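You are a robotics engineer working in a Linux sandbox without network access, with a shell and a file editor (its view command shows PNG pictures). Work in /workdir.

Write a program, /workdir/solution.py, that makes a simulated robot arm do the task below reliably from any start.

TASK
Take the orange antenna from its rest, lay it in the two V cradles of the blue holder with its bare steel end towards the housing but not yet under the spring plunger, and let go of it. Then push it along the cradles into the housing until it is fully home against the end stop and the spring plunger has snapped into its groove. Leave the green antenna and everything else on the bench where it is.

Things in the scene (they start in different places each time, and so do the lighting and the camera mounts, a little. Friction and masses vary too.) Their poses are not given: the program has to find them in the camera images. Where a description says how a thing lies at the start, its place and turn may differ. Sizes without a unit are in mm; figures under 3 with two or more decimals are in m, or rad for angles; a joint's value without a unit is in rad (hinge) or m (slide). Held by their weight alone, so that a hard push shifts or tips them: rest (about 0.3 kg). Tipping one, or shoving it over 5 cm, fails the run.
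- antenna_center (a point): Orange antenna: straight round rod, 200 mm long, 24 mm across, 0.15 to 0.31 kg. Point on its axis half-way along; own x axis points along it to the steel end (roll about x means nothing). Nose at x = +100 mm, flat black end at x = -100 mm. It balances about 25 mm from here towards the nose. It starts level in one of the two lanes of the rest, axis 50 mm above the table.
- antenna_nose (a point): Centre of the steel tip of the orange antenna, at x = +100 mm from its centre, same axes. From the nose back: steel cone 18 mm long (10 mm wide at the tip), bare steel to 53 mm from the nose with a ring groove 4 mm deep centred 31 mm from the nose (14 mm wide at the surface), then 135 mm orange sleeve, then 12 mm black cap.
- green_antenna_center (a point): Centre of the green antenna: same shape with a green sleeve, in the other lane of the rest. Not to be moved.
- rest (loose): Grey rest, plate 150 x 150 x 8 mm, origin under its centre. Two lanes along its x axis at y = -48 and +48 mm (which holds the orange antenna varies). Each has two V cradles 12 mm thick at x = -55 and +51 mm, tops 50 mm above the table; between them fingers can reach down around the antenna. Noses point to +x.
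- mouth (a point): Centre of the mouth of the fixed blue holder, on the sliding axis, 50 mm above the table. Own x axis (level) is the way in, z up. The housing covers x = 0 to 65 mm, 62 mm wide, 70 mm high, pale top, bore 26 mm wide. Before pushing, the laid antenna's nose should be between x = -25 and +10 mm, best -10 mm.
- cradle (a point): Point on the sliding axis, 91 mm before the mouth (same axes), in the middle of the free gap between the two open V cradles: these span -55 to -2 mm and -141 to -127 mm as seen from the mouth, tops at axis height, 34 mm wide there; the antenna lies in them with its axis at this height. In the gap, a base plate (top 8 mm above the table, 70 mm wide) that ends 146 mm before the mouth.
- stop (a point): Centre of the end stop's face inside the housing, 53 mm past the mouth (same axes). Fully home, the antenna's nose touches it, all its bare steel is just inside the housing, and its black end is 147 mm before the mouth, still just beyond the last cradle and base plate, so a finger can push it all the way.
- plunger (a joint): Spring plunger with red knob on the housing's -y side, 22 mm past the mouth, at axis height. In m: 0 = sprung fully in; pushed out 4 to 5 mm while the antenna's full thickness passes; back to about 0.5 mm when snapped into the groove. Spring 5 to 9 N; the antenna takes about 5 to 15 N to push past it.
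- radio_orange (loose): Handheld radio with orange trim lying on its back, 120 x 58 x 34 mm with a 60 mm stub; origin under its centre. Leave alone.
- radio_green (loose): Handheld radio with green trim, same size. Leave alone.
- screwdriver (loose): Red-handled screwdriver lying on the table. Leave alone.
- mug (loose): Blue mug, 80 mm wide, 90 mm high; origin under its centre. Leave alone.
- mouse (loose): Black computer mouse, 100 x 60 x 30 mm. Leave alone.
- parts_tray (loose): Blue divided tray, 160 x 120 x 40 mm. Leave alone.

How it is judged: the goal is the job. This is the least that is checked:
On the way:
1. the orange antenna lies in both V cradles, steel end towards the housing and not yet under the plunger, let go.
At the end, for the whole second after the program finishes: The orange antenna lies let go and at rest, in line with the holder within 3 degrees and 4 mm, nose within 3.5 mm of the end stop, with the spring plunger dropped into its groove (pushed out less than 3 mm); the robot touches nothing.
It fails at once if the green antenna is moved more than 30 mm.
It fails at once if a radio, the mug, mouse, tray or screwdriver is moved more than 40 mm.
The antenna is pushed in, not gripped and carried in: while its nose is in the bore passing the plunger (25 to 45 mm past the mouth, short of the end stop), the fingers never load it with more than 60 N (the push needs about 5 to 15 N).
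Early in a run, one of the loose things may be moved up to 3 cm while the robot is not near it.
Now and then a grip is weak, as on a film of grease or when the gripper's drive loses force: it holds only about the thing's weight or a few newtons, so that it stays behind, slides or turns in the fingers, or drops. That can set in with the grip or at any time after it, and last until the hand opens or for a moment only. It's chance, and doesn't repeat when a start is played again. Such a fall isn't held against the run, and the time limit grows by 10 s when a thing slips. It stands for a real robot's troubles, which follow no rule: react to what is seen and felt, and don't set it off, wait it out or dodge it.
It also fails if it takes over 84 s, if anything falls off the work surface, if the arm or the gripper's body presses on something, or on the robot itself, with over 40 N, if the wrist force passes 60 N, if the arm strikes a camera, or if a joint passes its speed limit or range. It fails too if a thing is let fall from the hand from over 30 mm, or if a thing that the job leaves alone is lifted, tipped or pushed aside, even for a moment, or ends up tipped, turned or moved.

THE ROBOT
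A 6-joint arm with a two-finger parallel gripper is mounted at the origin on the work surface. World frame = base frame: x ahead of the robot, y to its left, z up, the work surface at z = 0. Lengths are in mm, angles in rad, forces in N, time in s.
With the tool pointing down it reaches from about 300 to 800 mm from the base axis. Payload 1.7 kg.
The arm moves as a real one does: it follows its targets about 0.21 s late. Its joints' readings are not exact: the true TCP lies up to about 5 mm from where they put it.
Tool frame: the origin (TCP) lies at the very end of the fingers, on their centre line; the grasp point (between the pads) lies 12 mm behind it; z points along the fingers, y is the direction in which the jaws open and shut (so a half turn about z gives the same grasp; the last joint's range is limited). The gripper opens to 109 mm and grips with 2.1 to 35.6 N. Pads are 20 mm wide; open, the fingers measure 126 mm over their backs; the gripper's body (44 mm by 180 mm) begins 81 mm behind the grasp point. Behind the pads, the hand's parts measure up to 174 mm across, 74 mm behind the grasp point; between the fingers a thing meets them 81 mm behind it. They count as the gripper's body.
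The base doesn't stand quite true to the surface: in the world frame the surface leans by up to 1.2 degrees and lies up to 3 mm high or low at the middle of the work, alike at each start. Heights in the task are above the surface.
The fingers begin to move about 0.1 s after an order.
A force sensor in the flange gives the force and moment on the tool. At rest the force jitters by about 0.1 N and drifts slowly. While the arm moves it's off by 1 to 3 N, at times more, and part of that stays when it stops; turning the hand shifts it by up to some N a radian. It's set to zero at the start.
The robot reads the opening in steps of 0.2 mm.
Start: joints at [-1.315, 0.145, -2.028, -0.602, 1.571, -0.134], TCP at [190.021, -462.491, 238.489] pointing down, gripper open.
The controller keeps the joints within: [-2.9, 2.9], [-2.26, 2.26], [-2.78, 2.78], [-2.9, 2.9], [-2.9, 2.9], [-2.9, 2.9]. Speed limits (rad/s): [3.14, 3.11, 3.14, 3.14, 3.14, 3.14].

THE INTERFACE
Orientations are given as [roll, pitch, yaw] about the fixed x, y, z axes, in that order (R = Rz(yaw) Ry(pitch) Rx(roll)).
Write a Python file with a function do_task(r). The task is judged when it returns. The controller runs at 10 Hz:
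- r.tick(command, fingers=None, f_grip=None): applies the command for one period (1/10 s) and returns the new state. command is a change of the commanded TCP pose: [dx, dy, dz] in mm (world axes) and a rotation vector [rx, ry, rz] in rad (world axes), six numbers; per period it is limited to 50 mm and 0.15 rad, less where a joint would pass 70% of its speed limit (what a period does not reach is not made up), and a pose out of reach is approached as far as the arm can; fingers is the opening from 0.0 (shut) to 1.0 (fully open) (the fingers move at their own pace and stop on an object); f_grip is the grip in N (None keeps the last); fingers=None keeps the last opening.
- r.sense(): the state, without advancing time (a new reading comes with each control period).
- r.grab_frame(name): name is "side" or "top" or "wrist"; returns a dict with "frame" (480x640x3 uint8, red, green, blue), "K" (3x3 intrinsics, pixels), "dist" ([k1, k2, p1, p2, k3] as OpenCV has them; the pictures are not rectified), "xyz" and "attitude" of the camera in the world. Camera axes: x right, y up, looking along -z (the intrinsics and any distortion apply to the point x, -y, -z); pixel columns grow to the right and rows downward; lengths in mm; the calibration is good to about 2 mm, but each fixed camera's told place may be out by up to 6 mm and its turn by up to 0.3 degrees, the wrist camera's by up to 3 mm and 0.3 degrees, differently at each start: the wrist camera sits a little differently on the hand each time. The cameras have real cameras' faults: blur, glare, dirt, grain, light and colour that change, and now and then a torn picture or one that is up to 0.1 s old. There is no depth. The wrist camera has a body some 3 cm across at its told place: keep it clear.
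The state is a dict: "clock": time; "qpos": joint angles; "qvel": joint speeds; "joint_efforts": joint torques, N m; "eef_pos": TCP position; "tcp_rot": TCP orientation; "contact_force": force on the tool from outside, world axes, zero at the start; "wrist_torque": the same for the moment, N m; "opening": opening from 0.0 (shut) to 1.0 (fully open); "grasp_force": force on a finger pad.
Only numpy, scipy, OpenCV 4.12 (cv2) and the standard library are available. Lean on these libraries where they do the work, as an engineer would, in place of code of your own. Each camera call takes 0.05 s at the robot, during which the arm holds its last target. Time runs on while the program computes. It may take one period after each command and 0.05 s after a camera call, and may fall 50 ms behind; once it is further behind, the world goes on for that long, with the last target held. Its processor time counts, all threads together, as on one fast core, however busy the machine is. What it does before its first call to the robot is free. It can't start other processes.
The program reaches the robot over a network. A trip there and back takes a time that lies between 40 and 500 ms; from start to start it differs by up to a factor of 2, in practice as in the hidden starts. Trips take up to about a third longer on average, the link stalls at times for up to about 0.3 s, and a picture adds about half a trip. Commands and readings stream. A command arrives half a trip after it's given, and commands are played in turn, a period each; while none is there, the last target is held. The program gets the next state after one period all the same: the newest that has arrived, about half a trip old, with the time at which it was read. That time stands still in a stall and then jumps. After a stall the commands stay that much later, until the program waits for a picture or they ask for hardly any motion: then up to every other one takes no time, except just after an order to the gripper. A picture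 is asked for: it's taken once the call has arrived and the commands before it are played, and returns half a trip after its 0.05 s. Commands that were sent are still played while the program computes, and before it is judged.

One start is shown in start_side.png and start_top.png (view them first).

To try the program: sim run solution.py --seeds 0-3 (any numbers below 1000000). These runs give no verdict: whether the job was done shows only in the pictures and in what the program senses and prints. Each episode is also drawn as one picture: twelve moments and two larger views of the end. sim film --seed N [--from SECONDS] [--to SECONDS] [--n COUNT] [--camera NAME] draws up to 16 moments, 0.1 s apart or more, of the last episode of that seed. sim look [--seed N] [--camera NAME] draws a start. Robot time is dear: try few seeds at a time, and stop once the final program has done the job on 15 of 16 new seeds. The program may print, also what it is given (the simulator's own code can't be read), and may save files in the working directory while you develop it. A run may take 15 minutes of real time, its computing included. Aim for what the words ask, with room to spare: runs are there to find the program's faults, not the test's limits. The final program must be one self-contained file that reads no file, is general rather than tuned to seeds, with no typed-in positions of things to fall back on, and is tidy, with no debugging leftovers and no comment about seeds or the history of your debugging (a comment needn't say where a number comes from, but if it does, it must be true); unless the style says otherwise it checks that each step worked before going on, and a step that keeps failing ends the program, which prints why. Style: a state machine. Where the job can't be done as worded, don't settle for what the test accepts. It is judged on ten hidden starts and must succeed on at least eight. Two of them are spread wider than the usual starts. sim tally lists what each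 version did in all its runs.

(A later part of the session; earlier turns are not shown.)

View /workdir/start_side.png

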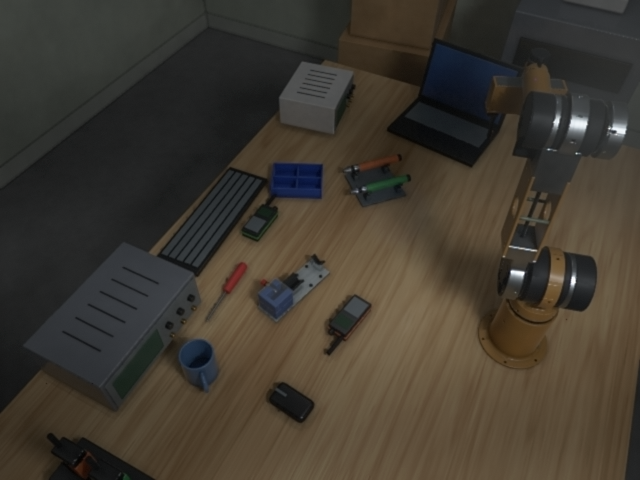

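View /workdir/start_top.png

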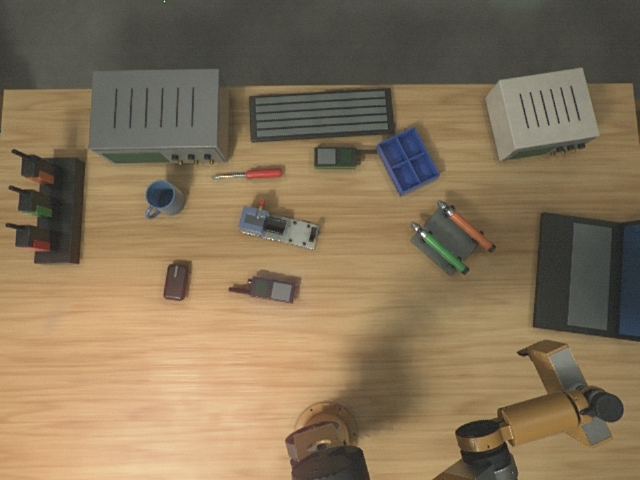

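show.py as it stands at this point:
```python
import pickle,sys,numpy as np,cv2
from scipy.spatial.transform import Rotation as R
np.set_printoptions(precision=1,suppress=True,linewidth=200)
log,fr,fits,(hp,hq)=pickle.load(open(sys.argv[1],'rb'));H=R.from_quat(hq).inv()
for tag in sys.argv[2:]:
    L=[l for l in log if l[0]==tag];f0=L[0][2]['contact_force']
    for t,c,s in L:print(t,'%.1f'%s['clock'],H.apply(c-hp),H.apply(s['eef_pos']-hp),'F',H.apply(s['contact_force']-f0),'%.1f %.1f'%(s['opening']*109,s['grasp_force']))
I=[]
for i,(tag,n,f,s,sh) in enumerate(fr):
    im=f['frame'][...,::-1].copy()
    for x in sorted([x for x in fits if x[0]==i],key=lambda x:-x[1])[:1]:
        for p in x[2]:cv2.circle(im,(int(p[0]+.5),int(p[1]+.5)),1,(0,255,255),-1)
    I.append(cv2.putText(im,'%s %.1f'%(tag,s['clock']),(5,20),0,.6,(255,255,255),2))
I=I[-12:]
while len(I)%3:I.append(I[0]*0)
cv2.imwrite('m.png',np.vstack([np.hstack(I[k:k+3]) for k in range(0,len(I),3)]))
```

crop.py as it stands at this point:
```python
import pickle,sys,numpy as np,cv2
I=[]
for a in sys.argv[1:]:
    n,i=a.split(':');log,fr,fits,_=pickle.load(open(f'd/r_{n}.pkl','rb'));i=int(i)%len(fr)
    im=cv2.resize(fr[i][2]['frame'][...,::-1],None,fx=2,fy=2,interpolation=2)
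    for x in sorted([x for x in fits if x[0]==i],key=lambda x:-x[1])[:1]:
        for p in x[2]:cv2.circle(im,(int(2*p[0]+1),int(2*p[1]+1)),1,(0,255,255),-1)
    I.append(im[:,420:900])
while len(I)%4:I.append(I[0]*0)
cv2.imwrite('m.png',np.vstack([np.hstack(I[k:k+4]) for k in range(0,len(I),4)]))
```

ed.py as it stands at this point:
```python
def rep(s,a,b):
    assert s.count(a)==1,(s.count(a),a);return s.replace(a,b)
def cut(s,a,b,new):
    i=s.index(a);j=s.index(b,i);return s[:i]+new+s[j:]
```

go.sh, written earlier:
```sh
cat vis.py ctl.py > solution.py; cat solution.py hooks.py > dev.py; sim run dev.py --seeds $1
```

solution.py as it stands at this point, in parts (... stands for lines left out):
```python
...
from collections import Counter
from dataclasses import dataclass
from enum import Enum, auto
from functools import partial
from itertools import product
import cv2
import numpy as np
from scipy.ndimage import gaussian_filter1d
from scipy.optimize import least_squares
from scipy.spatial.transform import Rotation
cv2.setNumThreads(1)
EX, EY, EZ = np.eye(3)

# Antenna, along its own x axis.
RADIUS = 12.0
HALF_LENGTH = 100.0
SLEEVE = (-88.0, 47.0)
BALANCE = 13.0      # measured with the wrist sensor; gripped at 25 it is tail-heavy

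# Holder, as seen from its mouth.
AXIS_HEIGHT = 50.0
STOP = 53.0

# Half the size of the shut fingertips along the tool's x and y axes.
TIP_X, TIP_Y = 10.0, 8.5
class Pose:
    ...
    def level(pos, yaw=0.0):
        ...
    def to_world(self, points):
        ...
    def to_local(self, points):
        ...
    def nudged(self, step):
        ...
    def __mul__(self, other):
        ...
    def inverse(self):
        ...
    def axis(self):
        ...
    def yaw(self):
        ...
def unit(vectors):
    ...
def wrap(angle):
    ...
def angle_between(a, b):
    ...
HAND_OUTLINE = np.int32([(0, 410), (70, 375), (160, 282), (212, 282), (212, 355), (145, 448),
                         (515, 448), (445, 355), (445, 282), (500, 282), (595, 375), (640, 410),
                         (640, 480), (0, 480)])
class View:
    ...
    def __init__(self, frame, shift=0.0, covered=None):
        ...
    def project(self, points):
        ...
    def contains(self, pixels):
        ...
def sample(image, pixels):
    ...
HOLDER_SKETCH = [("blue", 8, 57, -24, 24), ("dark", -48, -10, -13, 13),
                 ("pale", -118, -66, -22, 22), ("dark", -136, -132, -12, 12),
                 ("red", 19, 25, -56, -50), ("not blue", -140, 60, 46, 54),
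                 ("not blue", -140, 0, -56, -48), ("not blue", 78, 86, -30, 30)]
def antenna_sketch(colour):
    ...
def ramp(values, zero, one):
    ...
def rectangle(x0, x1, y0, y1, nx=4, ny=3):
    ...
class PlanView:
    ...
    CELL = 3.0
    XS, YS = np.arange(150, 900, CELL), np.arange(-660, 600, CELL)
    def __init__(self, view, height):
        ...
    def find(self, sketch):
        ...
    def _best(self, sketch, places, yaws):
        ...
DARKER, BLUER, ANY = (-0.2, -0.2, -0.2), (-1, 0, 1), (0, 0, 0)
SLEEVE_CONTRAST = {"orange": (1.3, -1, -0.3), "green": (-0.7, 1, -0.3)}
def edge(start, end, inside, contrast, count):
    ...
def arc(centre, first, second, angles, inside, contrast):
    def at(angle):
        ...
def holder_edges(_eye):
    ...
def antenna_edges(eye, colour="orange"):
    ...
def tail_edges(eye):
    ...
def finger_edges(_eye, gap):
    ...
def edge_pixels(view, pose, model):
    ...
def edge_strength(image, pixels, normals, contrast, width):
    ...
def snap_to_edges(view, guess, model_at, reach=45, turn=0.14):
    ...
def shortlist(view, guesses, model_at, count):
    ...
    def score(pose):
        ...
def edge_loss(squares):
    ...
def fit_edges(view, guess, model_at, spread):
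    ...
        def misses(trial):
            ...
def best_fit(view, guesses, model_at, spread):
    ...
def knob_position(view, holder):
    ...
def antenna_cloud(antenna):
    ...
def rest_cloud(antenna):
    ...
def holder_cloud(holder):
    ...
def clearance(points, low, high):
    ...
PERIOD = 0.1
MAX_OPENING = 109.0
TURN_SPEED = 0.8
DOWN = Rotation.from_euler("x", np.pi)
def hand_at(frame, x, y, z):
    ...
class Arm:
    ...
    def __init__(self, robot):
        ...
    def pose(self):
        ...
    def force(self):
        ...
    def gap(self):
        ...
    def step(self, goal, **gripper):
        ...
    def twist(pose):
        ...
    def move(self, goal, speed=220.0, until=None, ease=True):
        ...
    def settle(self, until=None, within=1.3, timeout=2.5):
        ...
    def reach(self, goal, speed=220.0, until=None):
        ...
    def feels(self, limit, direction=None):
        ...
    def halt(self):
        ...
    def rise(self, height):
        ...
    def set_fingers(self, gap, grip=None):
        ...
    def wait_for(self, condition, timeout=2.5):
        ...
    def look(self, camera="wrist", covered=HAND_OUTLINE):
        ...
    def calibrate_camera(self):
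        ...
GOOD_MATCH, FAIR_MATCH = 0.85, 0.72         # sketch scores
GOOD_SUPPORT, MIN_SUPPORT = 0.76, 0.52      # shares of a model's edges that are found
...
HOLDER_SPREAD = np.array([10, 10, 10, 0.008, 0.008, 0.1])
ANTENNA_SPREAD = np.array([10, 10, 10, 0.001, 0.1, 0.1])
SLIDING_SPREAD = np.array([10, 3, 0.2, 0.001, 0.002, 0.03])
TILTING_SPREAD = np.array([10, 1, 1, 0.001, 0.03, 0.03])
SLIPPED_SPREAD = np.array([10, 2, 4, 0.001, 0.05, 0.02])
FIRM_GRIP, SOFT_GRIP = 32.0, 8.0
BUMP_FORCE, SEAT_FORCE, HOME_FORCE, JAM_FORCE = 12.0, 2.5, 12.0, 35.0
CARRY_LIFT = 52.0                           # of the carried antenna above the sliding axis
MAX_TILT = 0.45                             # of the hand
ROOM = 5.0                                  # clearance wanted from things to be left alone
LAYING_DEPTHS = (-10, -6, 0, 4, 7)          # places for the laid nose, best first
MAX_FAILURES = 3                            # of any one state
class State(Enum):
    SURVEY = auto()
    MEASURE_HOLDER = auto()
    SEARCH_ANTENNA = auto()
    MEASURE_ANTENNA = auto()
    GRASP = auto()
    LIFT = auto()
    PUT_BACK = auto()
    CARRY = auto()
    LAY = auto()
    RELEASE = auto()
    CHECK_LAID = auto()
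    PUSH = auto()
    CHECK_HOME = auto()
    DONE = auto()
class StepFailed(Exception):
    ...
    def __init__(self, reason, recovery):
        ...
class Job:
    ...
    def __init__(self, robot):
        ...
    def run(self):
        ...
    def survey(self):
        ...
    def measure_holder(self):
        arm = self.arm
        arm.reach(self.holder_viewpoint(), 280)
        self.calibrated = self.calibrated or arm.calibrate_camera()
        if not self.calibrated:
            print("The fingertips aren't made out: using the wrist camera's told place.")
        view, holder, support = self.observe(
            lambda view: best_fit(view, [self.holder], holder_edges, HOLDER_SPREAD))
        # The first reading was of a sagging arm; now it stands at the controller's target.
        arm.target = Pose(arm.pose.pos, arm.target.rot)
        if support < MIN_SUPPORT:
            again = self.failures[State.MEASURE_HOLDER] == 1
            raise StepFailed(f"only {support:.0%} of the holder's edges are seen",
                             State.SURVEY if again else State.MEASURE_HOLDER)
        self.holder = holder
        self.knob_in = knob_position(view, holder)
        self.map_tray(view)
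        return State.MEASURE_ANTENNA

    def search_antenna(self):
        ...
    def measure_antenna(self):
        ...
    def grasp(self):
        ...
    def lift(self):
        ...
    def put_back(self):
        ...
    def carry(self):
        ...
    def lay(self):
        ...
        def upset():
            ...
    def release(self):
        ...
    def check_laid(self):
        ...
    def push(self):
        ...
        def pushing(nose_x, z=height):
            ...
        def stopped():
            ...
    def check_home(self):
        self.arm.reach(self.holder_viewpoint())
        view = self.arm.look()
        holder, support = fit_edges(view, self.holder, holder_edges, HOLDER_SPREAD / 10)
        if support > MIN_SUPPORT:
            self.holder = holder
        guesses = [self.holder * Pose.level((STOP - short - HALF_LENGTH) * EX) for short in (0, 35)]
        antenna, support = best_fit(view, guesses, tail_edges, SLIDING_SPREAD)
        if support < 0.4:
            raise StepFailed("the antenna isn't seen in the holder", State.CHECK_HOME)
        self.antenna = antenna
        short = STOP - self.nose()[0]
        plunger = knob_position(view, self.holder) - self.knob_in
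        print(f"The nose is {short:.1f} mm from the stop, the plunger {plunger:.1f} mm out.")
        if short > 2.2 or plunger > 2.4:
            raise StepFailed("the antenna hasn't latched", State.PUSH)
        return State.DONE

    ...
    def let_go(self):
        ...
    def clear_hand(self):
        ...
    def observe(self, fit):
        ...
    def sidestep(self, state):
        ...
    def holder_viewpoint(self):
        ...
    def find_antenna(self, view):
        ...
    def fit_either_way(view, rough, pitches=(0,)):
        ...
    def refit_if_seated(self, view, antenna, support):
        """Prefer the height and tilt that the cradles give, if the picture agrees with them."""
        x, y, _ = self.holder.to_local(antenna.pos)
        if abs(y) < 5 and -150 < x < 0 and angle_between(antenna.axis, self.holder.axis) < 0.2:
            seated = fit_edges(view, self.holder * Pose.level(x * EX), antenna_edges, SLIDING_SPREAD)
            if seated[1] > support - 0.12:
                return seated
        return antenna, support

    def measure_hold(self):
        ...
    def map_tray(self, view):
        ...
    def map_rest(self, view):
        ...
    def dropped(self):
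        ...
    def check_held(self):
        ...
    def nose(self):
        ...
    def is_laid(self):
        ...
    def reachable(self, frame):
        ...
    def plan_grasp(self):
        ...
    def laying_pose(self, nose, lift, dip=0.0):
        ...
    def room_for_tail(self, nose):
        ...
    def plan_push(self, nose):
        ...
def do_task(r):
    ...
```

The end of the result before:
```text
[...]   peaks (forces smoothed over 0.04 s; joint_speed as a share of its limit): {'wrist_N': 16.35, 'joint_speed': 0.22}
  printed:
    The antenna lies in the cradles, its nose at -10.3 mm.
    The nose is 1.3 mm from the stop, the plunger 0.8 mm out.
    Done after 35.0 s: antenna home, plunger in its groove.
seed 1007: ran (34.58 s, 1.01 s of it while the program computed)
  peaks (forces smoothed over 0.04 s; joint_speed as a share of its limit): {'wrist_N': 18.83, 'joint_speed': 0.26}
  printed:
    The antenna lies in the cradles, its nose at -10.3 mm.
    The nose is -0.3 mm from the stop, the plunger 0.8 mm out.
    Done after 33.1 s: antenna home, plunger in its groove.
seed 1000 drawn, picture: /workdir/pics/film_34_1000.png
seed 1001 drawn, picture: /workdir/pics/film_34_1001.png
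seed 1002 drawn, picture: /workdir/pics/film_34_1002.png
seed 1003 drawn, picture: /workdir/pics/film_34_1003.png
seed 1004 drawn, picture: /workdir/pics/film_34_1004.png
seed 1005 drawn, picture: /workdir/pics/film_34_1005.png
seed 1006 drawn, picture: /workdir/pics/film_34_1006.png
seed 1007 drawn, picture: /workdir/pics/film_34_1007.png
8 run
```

```bash
cd /workdir; sh go.sh 1003 | tee o.txt; python3 show.py $(grep -o 'd/r_.*pkl' o.txt) push | tail -42 | head -32; python3 crop.py $(grep -o 'd/r_.*pkl' o.txt | sed 's/d.r_//;s/.pkl//'):-1
```

View /workdir/pics/film_34_1003.png

```text
seed 1003: ran (35.93 s, 0.95 s of it while the program computed)
  peaks (forces smoothed over 0.04 s; joint_speed as a share of its limit): {'wrist_N': 14.58, 'joint_speed': 0.22}
  printed:
    0.5 survey [ 2.3 -0.5 -1. ] 1.0 m0.99 m0.98
    5.0 measure_holder [519.8  97.5  49.3] [ 0.4 -0.5 79.9] knob 47.75 0.94
    7.7 measure_antenna [ 566.7 -337.9   45.3] [-0.  -0.7 62.5] 0.91 0.67 0.89 0.0
    11.4 grasp [-13.    0.3 -14.1] [180.    0.6   0. ] 23.4
    13.1 measure_hold [-12.8  -0.2 -14.1] [180.    0.6  -0.1] 0.89 0.89
    13.1 lift 
    15.4 carry 
    15.8 measure_hold [-13.1   0.1 -14.1] [180.    0.6  -0.2] 0.84 0.89
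    18.7 lay 
    19.9 release [-110.    -0.2    2.7] [-0.1 -0.1  0. ]
    The antenna lies in the cradles, its nose at -10.9 mm.
    21.5 check_laid [-110.9   -0.     0.2] [ 0.   0.1 -0. ] 0.93 0.8 0.86
    32.5 push (5.0, 9, 0, -7)
    The nose is 1.6 mm from the stop, the plunger 0.8 mm out.
    34.4 check_home [-48.6  -0.   -0. ] [-0.  -0.   0.8] 0.88 0.97 0.97
    Done after 34.4 s: antenna home, plunger in its groove.
    d/r_519_98.pkl
seed 1003 drawn, picture: /workdir/pics/film_35_1003.png
1 run
push 28.4 [-173.9    0.    -8.2] [-180.5    0.    -8.2] F [-5.1 -0.5 -0.3] 0.5 2.5
push 28.4 [-172.5    0.    -8.2] [-179.2    0.1   -8.2] F [-6.  -0.1 -0.2] 0.5 2.6
push 28.6 [-171.2    0.    -8.2] [-177.7    0.1   -8.2] F [-6.1 -0.7 -0.6] 0.5 2.8
push 28.6 [-169.8    0.    -8.2] [-176.8    0.1   -8.2] F [-5.7 -0.5 -0.2] 0.5 2.9
push 28.6 [-168.4    0.    -8.2] [-176.8    0.1   -8.2] F [-5.7 -0.5 -0.2] 0.5 2.9
push 28.6 [-167.     0.    -8.2] [-176.8    0.1   -8.2] F [-5.7 -0.5 -0.2] 0.5 2.9
push 28.9 [-165.7    0.    -8.2] [-172.5    0.2   -8.2] F [-5.5 -0.4 -0.4] 0.5 2.5
push 29.1 [-164.3    0.    -8.2] [-171.7    0.3   -8.3] F [-4.5 -0.5 -0. ] 0.5 2.0
push 29.2 [-162.9    0.    -8.2] [-171.     0.3   -8.2] F [-4.5  0.1 -0.7] 0.5 1.8
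push 29.3 [-161.6    0.    -8.2] [-170.     0.3   -8.3] F [-4.9  0.3 -0.3] 0.5 1.9
push 29.4 [-160.2    0.    -8.2] [-168.7    0.4   -8.3] F [-4.8 -0.6 -0.6] 0.5 1.8
push 29.4 [-158.8    0.    -8.2] [-167.3    0.4   -8.3] F [-4.  -0.2 -0.5] 0.5 1.7
push 29.5 [-158.3    0.    -8.2] [-166.7    0.4   -8.3] F [-4.3  0.1 -0.1] 0.5 1.7
push 29.5 [-157.7    0.    -8.2] [-166.7    0.4   -8.3] F [-4.3  0.1 -0.1] 0.5 1.7
push 29.8 [-157.2    0.    -8.2] [-162.3    0.6   -8.3] F [-1.1 -0.1  0.2] 0.5 0.3
push 29.9 [-156.6    0.    -8.2] [-161.4    0.2   -8.1] F [-2.4  1.6  0.7] 0.5 1.1
push 30.0 [-156.     0.    -8.2] [-160.2   -0.1   -7.9] F [-2.   0.9  1.1] 0.5 0.9
push 30.1 [-155.5    0.    -8.2] [-159.    -0.3   -7.9] F [-0.9 -0.2  0.5] 0.5 0.3
push 30.2 [-154.9    0.    -8.2] [-158.3   -0.1   -8. ] F [-2.2  0.5  0.3] 0.5 0.8
push 30.3 [-154.4    0.    -8.2] [-157.9   -0.1   -8. ] F [-3.   0.9  0.1] 0.5 1.2
push 30.3 [-153.8    0.    -8.2] [-157.5   -0.    -8.1] F [-3.5  0.4  0.2] 0.5 1.3
push 30.4 [-153.8    0.    -8.2] [-157.1   -0.    -8.1] F [-5.3  1.   0.3] 0.5 2.3
push 30.6 [-153.8    0.    -8.2] [-157.1   -0.    -8.1] F [-7.6  1.5  0.5] 0.5 3.6
push 30.7 [-153.8    0.    -8.2] [-157.1   -0.    -8.1] F [-9.3  1.2  0.7] 0.5 4.5
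push 30.7 [-153.8    0.    -8.2] [-157.1   -0.    -8.1] F [-10.9   1.6   0.8] 0.5 5.3
push 30.9 [-153.8    0.    -8.2] [-157.1   -0.    -8. ] F [-13.    1.8   1. ] 0.5 6.4
push 31.0 [-156.1    0.    -8.1] [-157.   -0.   -8.] F [-14.2   1.9   0.9] 0.5 7.0
push 31.1 [-160.8    0.    -8.1] [-157.1   -0.    -8. ] F [-14.6   2.1   1.1] 0.5 7.2
push 31.2 [-163.1   -0.    -8. ] [-157.1   -0.    -8. ] F [-14.8   2.    1.1] 0.5 7.2
push 31.2 [-163.1   -0.    -8. ] [-157.1   -0.    -8. ] F [-14.6   2.2   1.2] 0.5 7.2
push 31.4 [-163.1   -0.    -8. ] [-157.1   -0.    -8. ] F [-6.9  2.   1.4] 0.5 3.2
push 31.4 [-163.1   -0.    -8. ] [-157.2   -0.2   -8. ] F [-0.4 -0.3  0.2] 0.5 0.0
```

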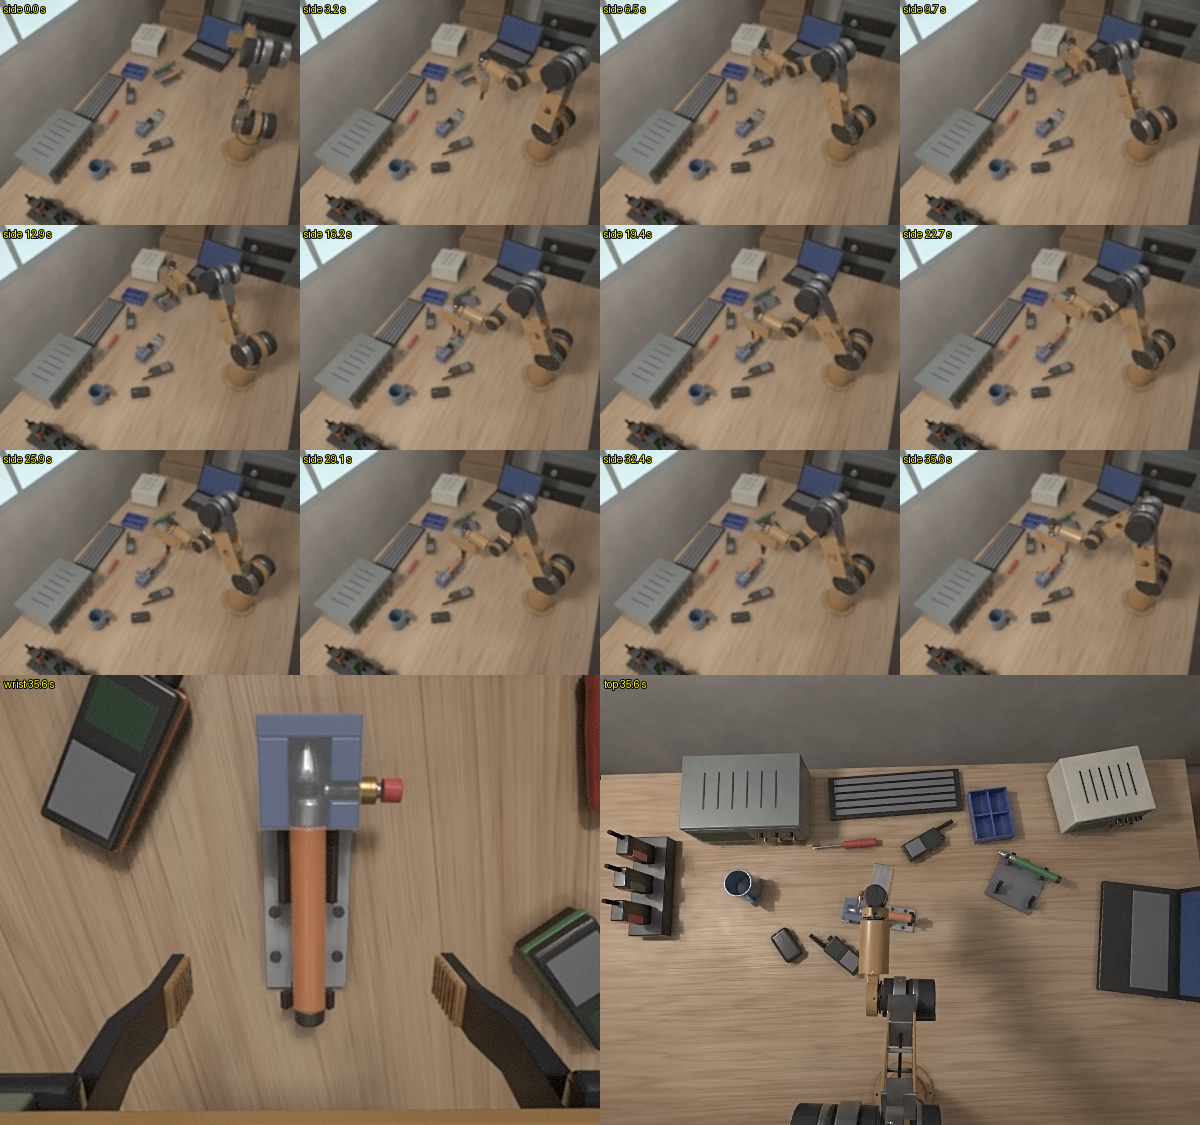

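```bash
cd /workdir; cat > e3.py <<'E'
from ed import *
s=open('ctl.py').read()
s=rep(s,"short > 2.2 or","short > 3 or")
s=rep(s,"            seated = fit_edges(view, self.holder * Pose.level(x * EX), antenna_edges, SLIDING_SPREAD)\n","            on_axis = self.holder * Pose.level(x * EX)\n            seated = fit_edges(view, on_axis, antenna_edges, SLIDING_SPREAD)\n")
s=rep(s,"# The first reading was of a sagging arm; now it stands at the controller's target.","# The arm has settled on the controller's target: take that as the reference.")
open('ctl.py','w').write(s)
s=open('vis.py').read()
s=rep(s,"# measured with the wrist sensor; gripped at 25 it is tail-heavy","# centre of mass, as measured with the wrist's force sensor")
open('vis.py','w').write(s)
E
python3 e3.py; cat vis.py ctl.py > solution.py; sim run solution.py --seeds 2000-2007 | grep -v drawn
```

```bash
cd /workdir; sed -n '/^class Job/,$p' solution.py
```

```text
seed 2000: ran (38.52 s, 1.12 s of it while the program computed)
  peaks (forces smoothed over 0.04 s; joint_speed as a share of its limit): {'wrist_N': 17.51, 'joint_speed': 0.24}
  printed:
    The antenna lies in the cradles, its nose at -10.6 mm.
    The nose is 1.4 mm from the stop, the plunger 1.0 mm out.
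    Done after 37.0 s: antenna home, plunger in its groove.
seed 2001: ran (34.8 s, 1.1 s of it while the program computed)
  peaks (forces smoothed over 0.04 s; joint_speed as a share of its limit): {'wrist_N': 13.19, 'joint_speed': 0.23}
  printed:
    The antenna lies in the cradles, its nose at -10.0 mm.
    The nose is 0.6 mm from the stop, the plunger 0.8 mm out.
    Done after 33.3 s: antenna home, plunger in its groove.
seed 2002: ran (44.29 s, 1.21 s of it while the program computed)
  peaks (forces smoothed over 0.04 s; joint_speed as a share of its limit): {'wrist_N': 24.59, 'joint_speed': 0.28}
  printed:
    20.8 s: LAY failed: the antenna met something above the cradles
    24.3 s: LAY failed: the antenna met something above the cradles
    The antenna lies in the cradles, its nose at -11.9 mm.
    The nose is 0.2 mm from the stop, the plunger 0.8 mm out.
    Done after 42.8 s: antenna home, plunger in its groove.
seed 2003: ran (36.43 s, 1.12 s of it while the program computed)
  peaks (forces smoothed over 0.04 s; joint_speed as a share of its limit): {'wrist_N': 15.31, 'joint_speed': 0.25}
  printed:
    The antenna lies in the cradles, its nose at -10.2 mm.
    The nose is 0.1 mm from the stop, the plunger 0.8 mm out.
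    Done after 35.0 s: antenna home, plunger in its groove.
seed 2004: ran (36.25 s, 0.98 s of it while the program computed)
  peaks (forces smoothed over 0.04 s; joint_speed as a share of its limit): {'wrist_N': 18.96, 'joint_speed': 0.29}
  printed:
    The antenna lies in the cradles, its nose at -10.3 mm.
    The nose is 1.1 mm from the stop, the plunger 0.2 mm out.
    Done after 34.8 s: antenna home, plunger in its groove.
seed 2005: ran (37.95 s, 1.0 s of it while the program computed)
  peaks (forces smoothed over 0.04 s; joint_speed as a share of its limit): {'wrist_N': 16.09, 'joint_speed': 0.23}
  printed:
    The antenna lies in the cradles, its nose at -10.5 mm.
    The nose is 0.7 mm from the stop, the plunger 1.0 mm out.
    Done after 36.4 s: antenna home, plunger in its groove.
seed 2006: ran (36.01 s, 0.98 s of it while the program computed)
  peaks (forces smoothed over 0.04 s; joint_speed as a share of its limit): {'wrist_N': 14.9, 'joint_speed': 0.23}
  printed:
    The antenna lies in the cradles, its nose at -10.7 mm.
    The nose is 1.1 mm from the stop, the plunger 1.2 mm out.
    Done after 34.5 s: antenna home, plunger in its groove.
seed 2007: ran (36.78 s, 1.04 s of it while the program computed)
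  peaks (forces smoothed over 0.04 s; joint_speed as a share of its limit): {'wrist_N': 15.92, 'joint_speed': 0.24}
  printed:
    The antenna lies in the cradles, its nose at -10.1 mm.
    The nose is 0.6 mm from the stop, the plunger 0.8 mm out.
    Done after 35.3 s: antenna home, plunger in its groove.
8 run
```

```text
class Job:
    """One method per state; each returns the next state or raises StepFailed."""

    def __init__(self, robot):
        self.arm = Arm(robot)
        self.start = self.arm.pose
        self.failures = Counter()
        self.calibrated = False
        self.holder = None
        self.antenna = None
        self.hold = None            # the antenna's pose in tool axes
        self.grasp_pose = None
        self.knob_in = None         # knob position with the plunger sprung fully in
        self.obstacles = np.empty((0, 3))
        self.rest_mapped = False

    def run(self):
        state = State.SURVEY
        while state is not State.DONE:
            try:
                state = getattr(self, state.name.lower())()
            except StepFailed as failure:
                self.failures[state] += 1
                print(f"{self.arm.state['clock']:.1f} s: {state.name} failed: {failure}")
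                if self.failures[state] > MAX_FAILURES:
                    print(f"Giving up: {state.name} keeps failing.")
                    return
                state = failure.recovery
        print(f"Done after {self.arm.state['clock']:.1f} s: antenna home, plunger in its groove.")

    def survey(self):
        """Find the holder and the antenna roughly with the fixed cameras."""
        if self.failures:
            self.arm.reach(self.start)
        self.calibrated = self.calibrated or self.arm.calibrate_camera()
        sketches = (HOLDER_SKETCH, antenna_sketch("orange"))
        found = [(None, 0.0)] * 2
        for camera in ("top", "side"):
            plan = PlanView(self.arm.look(camera), AXIS_HEIGHT)
            found = [old if old[1] > GOOD_MATCH else max(old, plan.find(sketch), key=lambda f: f[1])
                     for old, sketch in zip(found, sketches)]
            if min(score for _, score in found) > GOOD_MATCH:
                break
        (self.holder, holder_score), (self.antenna, antenna_score) = found
        if antenna_score < FAIR_MATCH:
            # From over the green antenna the wrist camera sees the orange one too.
            self.antenna, antenna_score = plan.find(antenna_sketch("green"))
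        if min(holder_score, antenna_score) < 0.6:
            raise StepFailed("the fixed cameras don't show the holder and the rest", State.SURVEY)
        return State.MEASURE_HOLDER

    def measure_holder(self):
        arm = self.arm
        arm.reach(self.holder_viewpoint(), 280)
        self.calibrated = self.calibrated or arm.calibrate_camera()
        if not self.calibrated:
            print("The fingertips aren't made out: using the wrist camera's told place.")
        view, holder, support = self.observe(
            lambda view: best_fit(view, [self.holder], holder_edges, HOLDER_SPREAD))
        # The arm has settled on the controller's target: take that as the reference.
        arm.target = Pose(arm.pose.pos, arm.target.rot)
        if support < MIN_SUPPORT:
            again = self.failures[State.MEASURE_HOLDER] == 1
            raise StepFailed(f"only {support:.0%} of the holder's edges are seen",
                             State.SURVEY if again else State.MEASURE_HOLDER)
        self.holder = holder
        self.knob_in = knob_position(view, holder)
        self.map_tray(view)
        return State.MEASURE_ANTENNA

    def search_antenna(self):
        """Find a lost antenna: from above where it was last, then with the arm out of the way."""
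        arm = self.arm
        self.clear_hand()
        above = hand_at(Pose.level([*self.antenna.pos[:2], 0], arm.target.yaw), 0, 0, 240)
        for viewpoint, camera in ((above, "wrist"), (above, "top"), (above, "side"),
                                  (self.start, "top"), (self.start, "side")):
            arm.reach(viewpoint, 280)
            antenna, score = PlanView(arm.look(camera), 30).find(antenna_sketch("orange"))
            if score > FAIR_MATCH:
                self.antenna = antenna
                return State.MEASURE_ANTENNA
        raise StepFailed("no camera shows the orange antenna", State.SEARCH_ANTENNA)

    def measure_antenna(self):
        arm = self.arm
        frame = self.reachable(Pose.level([*self.antenna.pos[:2], AXIS_HEIGHT], self.antenna.yaw))
        self.clear_hand()
        arm.reach(hand_at(frame, 0, self.sidestep(State.MEASURE_ANTENNA), 95), 280)
        view, antenna, support = self.observe(self.find_antenna)
        if support < MIN_SUPPORT:
            raise StepFailed(f"only {support:.0%} of the antenna's edges are seen",
                             State.SEARCH_ANTENNA)
        self.antenna = antenna
        if np.linalg.norm((antenna.pos - frame.pos)[:2]) > 55:
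            raise StepFailed("the antenna is too far off centre to measure", State.MEASURE_ANTENNA)
        if not self.rest_mapped:
            self.map_rest(view)
            return State.GRASP
        self.antenna, _ = best_fit(arm.look(), [antenna], antenna_edges, ANTENNA_SPREAD)
        if np.linalg.norm((self.antenna.pos - antenna.pos)[:2]) > 2:
            raise StepFailed("the antenna is still rolling", State.MEASURE_ANTENNA)
        return State.PUSH if self.is_laid() else State.GRASP

    def grasp(self):
        arm = self.arm
        frame, depth, gap = self.plan_grasp()
        above = hand_at(frame, 0, 0, 28)
        arm.set_fingers(gap)
        arm.reach(above, 150)
        if not arm.reach(hand_at(frame, 0, 0, -depth), 40, arm.feels(BUMP_FORCE)):
            arm.move(above)
            raise StepFailed("the fingers met something on the way down", State.MEASURE_ANTENNA)
        arm.set_fingers(0, FIRM_GRIP)
        arm.wait_for(lambda: arm.gap < 2 * RADIUS + 2)
        arm.wait_for(lambda: arm.state["grasp_force"] > 0.8 * FIRM_GRIP, 0.6)
        if abs(arm.gap - 2 * RADIUS) > 4:
            arm.set_fingers(gap)
            arm.wait_for(lambda: arm.gap > gap - 3)
            arm.move(above)
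            raise StepFailed("the fingers didn't close on the antenna", State.MEASURE_ANTENNA)
        self.hold = arm.pose.inverse() * self.antenna
        self.grasp_pose = arm.target
        return State.LIFT

    def lift(self):
        arm = self.arm
        lifted = max(self.laying_pose(-10, CARRY_LIFT).pos[2], arm.target.pos[2] + 35)
        arm.reach(Pose(np.r_[arm.target.pos[:2], lifted], arm.target.rot), 70, self.dropped)
        self.check_held()
        firm = self.measure_hold() and arm.wait_for(
            lambda: arm.state["grasp_force"] > FIRM_GRIP / 3, 0.2)
        if not firm and self.failures[State.LIFT] < 2:
            raise StepFailed("the grip is weak", State.PUT_BACK)
        return State.CARRY

    def put_back(self):
        """Set the antenna down where it was picked up, to take it afresh."""
        arm = self.arm
        arm.set_fingers(0, SOFT_GRIP)
        if not arm.reach(self.grasp_pose, 40, arm.feels(BUMP_FORCE, EZ)):
            arm.halt()
        self.let_go()
        return State.MEASURE_ANTENNA

    def carry(self):
        self.arm.reach(self.laying_pose(-10, CARRY_LIFT), 190, self.dropped)
        self.check_held()
        return State.LAY

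    def lay(self):
        """See how the antenna sits in the hand, then lower it until the cradles carry it."""
        arm = self.arm
        if not self.measure_hold():
            arm.set_fingers(0, SOFT_GRIP)       # so that the cradles can turn it level
        nose = max(LAYING_DEPTHS, key=lambda x: self.room_for_tail(x) + self.plan_push(x)[0])
        # With little room behind the holder the nose goes into the mouth first, tail raised.
        outside = min(nose, -6)
        dip = 0.17 if nose > outside else 0.0
        arm.move(self.laying_pose(outside, CARRY_LIFT - 10), 80)
        bumped = arm.feels(BUMP_FORCE)

        def upset():
            return bumped() or self.dropped()

        lowered = arm.reach(self.laying_pose(outside, 3.5, dip), 35, upset)
        if lowered and dip:
            lowered = (arm.reach(self.laying_pose(nose, 3, dip), 20, upset)
                       and arm.reach(self.laying_pose(nose, 3), 12, upset))
        if not lowered and not self.dropped() and self.failures[State.LAY] < 2:
            arm.reach(Pose(arm.pose.pos + 30 * EZ, arm.target.rot), 80)
            raise StepFailed("the antenna met something above the cradles", State.LAY)
        arm.set_fingers(0, SOFT_GRIP)
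        seated = arm.feels(SEAT_FORCE, EZ)
        if lowered and arm.move(self.laying_pose(nose, -2), 5, seated, ease=False):
            arm.wait_for(seated, 0.7)
        arm.halt()
        return State.RELEASE

    def release(self):
        self.antenna = self.arm.pose * self.hold
        if not self.let_go():
            raise StepFailed("the fingers don't open", State.RELEASE)
        return State.CHECK_LAID

    def check_laid(self):
        self.arm.reach(hand_at(self.holder, -100, self.sidestep(State.CHECK_LAID), 85))
        expected = self.holder * Pose.level(self.holder.to_local(self.antenna.pos) * EX)
        _, antenna, support = self.observe(
            lambda view: self.refit_if_seated(view, *self.fit_either_way(view, expected)))
        if support < MIN_SUPPORT:
            raise StepFailed("the antenna isn't where it was let go", State.MEASURE_ANTENNA)
        self.antenna = antenna
        if not self.is_laid():
            raise StepFailed("the antenna doesn't lie right in the cradles", State.MEASURE_ANTENNA)
        print(f"The antenna lies in the cradles, its nose at {self.nose()[0]:+.1f} mm.")
        return State.PUSH

    def push(self):
        """Push the black end with the shut fingertips until the end stop is felt."""
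        arm = self.arm
        nose = self.nose()[0]
        _, gap, side, height = self.plan_push(nose)

        def pushing(nose_x, z=height):
            return hand_at(self.holder, nose_x - 2 * HALF_LENGTH - TIP_X, side, z)

        arm.set_fingers(0, SOFT_GRIP)
        arm.reach(pushing(nose - gap, 26), 150)
        if not arm.wait_for(lambda: arm.gap < 3):
            raise StepFailed("the fingers don't shut", State.PUSH)
        if not arm.reach(pushing(nose - gap), 25, arm.feels(BUMP_FORCE / 2, EZ)):
            arm.move(pushing(nose - gap, 35))
            raise StepFailed("the fingers met something behind the antenna", State.MEASURE_ANTENNA)
        jammed = arm.feels(JAM_FORCE)
        resisted = arm.feels(HOME_FORCE, -self.holder.axis)

        def stopped():
            to_go = (pushing(STOP).pos - arm.pose.pos) @ self.holder.axis
            return jammed() or (resisted() and to_go < 2)

        overtravel = 4 + 2 * self.failures[State.CHECK_HOME]
        if (arm.move(pushing(max(15, nose - gap)), 22, jammed, ease=False)
                and arm.move(pushing(STOP - 1), 14, jammed, ease=False)
                and arm.move(pushing(STOP + overtravel), 6, stopped, ease=False)):
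            arm.wait_for(stopped, 2.0)
        # Back off before rising, or friction would lift the black end.
        arm.reach(Pose(arm.pose.pos - 6 * self.holder.axis, arm.target.rot))
        self.clear_hand()
        return State.CHECK_HOME

    def check_home(self):
        self.arm.reach(self.holder_viewpoint())
        view = self.arm.look()
        holder, support = fit_edges(view, self.holder, holder_edges, HOLDER_SPREAD / 10)
        if support > MIN_SUPPORT:
            self.holder = holder
        guesses = [self.holder * Pose.level((STOP - short - HALF_LENGTH) * EX) for short in (0, 35)]
        antenna, support = best_fit(view, guesses, tail_edges, SLIDING_SPREAD)
        if support < 0.4:
            raise StepFailed("the antenna isn't seen in the holder", State.CHECK_HOME)
        self.antenna = antenna
        short = STOP - self.nose()[0]
        plunger = knob_position(view, self.holder) - self.knob_in
        print(f"The nose is {short:.1f} mm from the stop, the plunger {plunger:.1f} mm out.")
        if short > 3 or plunger > 2.4:
            raise StepFailed("the antenna hasn't latched", State.PUSH)
        return State.DONE

    # Handling and measuring

    def let_go(self):
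        """Open the fingers a little and draw them up, clear of the antenna."""
        self.arm.set_fingers(44)
        opened = self.arm.wait_for(lambda: self.arm.gap > 36)
        if opened:
            self.clear_hand()
        return opened

    def clear_hand(self):
        """Rise above the things on the bench, then open the fingers out of the camera's way."""
        self.arm.rise(self.holder.pos[2] + 35)
        self.arm.set_fingers(MAX_OPENING)

    def observe(self, fit):
        """A wrist picture with the pose and support that `fit` finds; a poor one is retaken."""
        results = []
        for _ in range(2):
            view = self.arm.look()
            results.append((view, *fit(view)))
            if results[-1][2] > GOOD_SUPPORT:
                break
        return max(results, key=lambda result: result[2])

    def sidestep(self, state):
        """A new viewpoint for each retry, to get out from behind glare or dirt."""
        return (0, 25, -25, 12)[self.failures[state] % 4]

    def holder_viewpoint(self):
        side = self.sidestep(State.MEASURE_HOLDER) - self.sidestep(State.CHECK_HOME)
        return hand_at(Pose.level(self.holder.pos, self.holder.yaw), -55, side, 105)

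    def find_antenna(self, view):
        """Fit the antenna where expected, else at cradle height, on the table, or propped up."""
        best = (self.antenna, 0.0)
        for height, pitches in ((None, [0]), (AXIS_HEIGHT, [0]), (RADIUS, [0]),
                                (40, [-0.3, 0.3]), (70, [0])):
            rough, score = self.antenna, 1.0
            if height:
                rough, score = PlanView(view, height).find(antenna_sketch("orange"))
            if score < 0.45:
                continue
            best = max(best, self.fit_either_way(view, rough, pitches), key=lambda fit: fit[1])
            if best[1] > GOOD_SUPPORT:
                break
        return self.refit_if_seated(view, *best)

    @staticmethod
    def fit_either_way(view, rough, pitches=(0,)):
        """Fit the antenna as guessed, or end for end if that is clearly better."""
        forward, reverse = (
            best_fit(view, [pose.nudged(np.r_[0, 0, 0, 0, pitch, 0]) for pitch in pitches],
                     antenna_edges, ANTENNA_SPREAD)
            for pose in (rough, rough * Pose.level(sum(SLEEVE) * EX, np.pi)))
        return reverse if reverse[1] > forward[1] + 0.05 else forward

    def refit_if_seated(self, view, antenna, support):
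        """Prefer the height and tilt that the cradles give, if the picture agrees with them."""
        x, y, _ = self.holder.to_local(antenna.pos)
        if abs(y) < 5 and -150 < x < 0 and angle_between(antenna.axis, self.holder.axis) < 0.2:
            on_axis = self.holder * Pose.level(x * EX)
            seated = fit_edges(view, on_axis, antenna_edges, SLIDING_SPREAD)
            if seated[1] > support - 0.12:
                return seated
        return antenna, support

    def measure_hold(self):
        """Update the antenna's pose in the hand; returns whether it has kept its place there.

        Its tilt shows only faintly from the wrist, so a small change in it is taken for noise.
        """
        view = self.arm.look()
        self.check_held()
        tool = self.arm.pose
        before = tool * self.hold
        seen, _ = best_fit(view, [before], antenna_edges, SLIDING_SPREAD)
        tilted, support = fit_edges(view, seen, antenna_edges, TILTING_SPREAD)
        if support < 0.6 or angle_between(tilted.axis, before.axis) > 0.07:
            pivot = self.hold.inverse().pos * EX
            guesses = [before.nudged(np.r_[pivot, 0, tilt, 0]) * Pose.level(slide * EX - pivot)
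                       for slide in range(-30, 31, 6) for tilt in np.linspace(-0.96, 0.96, 17)]
            slipped, support = max([(seen, support)] + [
                fit_edges(view, guess, antenna_edges, SLIPPED_SPREAD)
                for guess in shortlist(view, guesses, antenna_edges, 6)], key=lambda fit: fit[1])
            seen = slipped if support > 0.45 else before
        self.hold = tool.inverse() * seen
        return (support > 0.45 and angle_between(seen.axis, before.axis) < 0.16
                and np.linalg.norm(seen.pos - before.pos) < 8)

    def map_tray(self, view):
        """Note the tray's rim as an obstacle if it stands behind the holder."""
        table = self.holder.to_world([-200, 0, -AXIS_HEIGHT])[2]
        foot, rim = PlanView(view, table + 5), PlanView(view, table + 40)
        blue = np.minimum(foot.colours["deep blue"], rim.colours["deep blue"])
        points = rim.points[cv2.medianBlur(blue, 5) > 0.3]
        self.obstacles = points[self.holder.to_local(points)[:, 0] < -155]

    def map_rest(self, view):
        """Note the rest's cradles and the green antenna as obstacles."""
        guesses = [self.antenna * Pose.level(lane * EY) for lane in (-96, 96)]
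        green, _ = best_fit(view, guesses, partial(antenna_edges, colour="green"), SLIDING_SPREAD)
        self.obstacles = np.vstack([self.obstacles, antenna_cloud(green), rest_cloud(green),
                                    rest_cloud(self.antenna)])
        self.rest_mapped = True

    def dropped(self):
        return self.arm.gap < 14

    def check_held(self):
        if self.dropped():
            self.antenna = self.arm.pose * self.hold
            raise StepFailed("the antenna slipped out of the fingers", State.SEARCH_ANTENNA)

    def nose(self):
        return self.holder.to_local(self.antenna.to_world(HALF_LENGTH * EX))

    def is_laid(self):
        _, y, z = self.holder.to_local(self.antenna.pos)
        return (self.nose()[0] > -24 and abs(y) < 3 and abs(z) < 5
                and angle_between(self.antenna.axis, self.holder.axis) < 0.07)

    # Planning. Options are listed best first; the first with ROOM to spare is taken.

    def reachable(self, frame):
        """The frame, turned half round if the last joint couldn't line the hand up with it."""
        return frame if abs(self.arm.twist(frame)) < 2.4 else frame * Pose.level(0 * EX, np.pi)

    def plan_grasp(self):
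        """A frame on the antenna's axis, the fingertips' depth below it, and the opening."""
        height = self.holder.to_local(self.antenna.to_world(BALANCE * EX))[2] + AXIS_HEIGHT
        depth = 14 if height > 32 else 8
        pitch = -np.arcsin(self.antenna.axis[2])
        pitch = np.clip(pitch, -MAX_TILT, MAX_TILT) if abs(pitch) > 0.06 else 0
        rot = Rotation.from_euler("yz", [pitch, self.antenna.yaw])
        obstacles = np.vstack([self.obstacles, holder_cloud(self.holder)])
        options = []
        for shift, gap in product((0, -12, 12, -24), (52, 36)):
            frame = Pose(self.antenna.to_world((BALANCE + shift) * EX), rot)
            points = frame.to_local(obstacles)
            points[:, 1] = np.abs(points[:, 1])
            room = clearance(points, (-TIP_X, RADIUS, -depth), (TIP_X, gap / 2 + TIP_Y + 4, 200))
            options.append((min(room, ROOM / 2), self.reachable(frame), depth, gap))
        return max(options, key=lambda option: option[0])[1:]

    def laying_pose(self, nose, lift, dip=0.0):
        """The tool pose that holds the antenna over the sliding axis with its nose at `nose`."""
        heading = np.arctan2(self.hold.axis[1], self.hold.axis[0])
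        tilt = np.clip(-np.arcsin(self.hold.axis[2]), -MAX_TILT, MAX_TILT)
        upright = Pose(self.hold.pos, Rotation.from_euler("yz", [tilt, heading]) * DOWN)
        tip = Pose(np.array([nose, 0.0, lift]), Rotation.from_euler("y", dip))
        tool = tip * Pose.level(-HALF_LENGTH * EX) * upright.inverse()
        tool.pos[0] = min(tool.pos[0], -68)     # fingers stay behind the long cradle
        return self.holder * tool

    def room_for_tail(self, nose):
        tail = nose - 2 * HALF_LENGTH
        return min(ROOM, clearance(self.holder.to_local(self.obstacles),
                                   (tail, -RADIUS, -RADIUS), (-150, RADIUS, 200)))

    def plan_push(self, nose):
        """Room around the fingertips, their gap to the black end, and their y and z on it."""
        points = self.holder.to_local(self.obstacles)
        tail = nose - 2 * HALF_LENGTH
        options = []
        for side, gap, z in product((0, -6, 6, -12, 12, -16, 16), (9, 4), (-7, -4)):
            room = clearance(points, (tail - gap - 2 * TIP_X, side - TIP_Y, z),
                             (-150, side + TIP_Y, 200))
            options.append((min(room, ROOM), gap, side, z))
        return max(options, key=lambda option: option[0])


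def do_task(r):
    Job(r).run()
```

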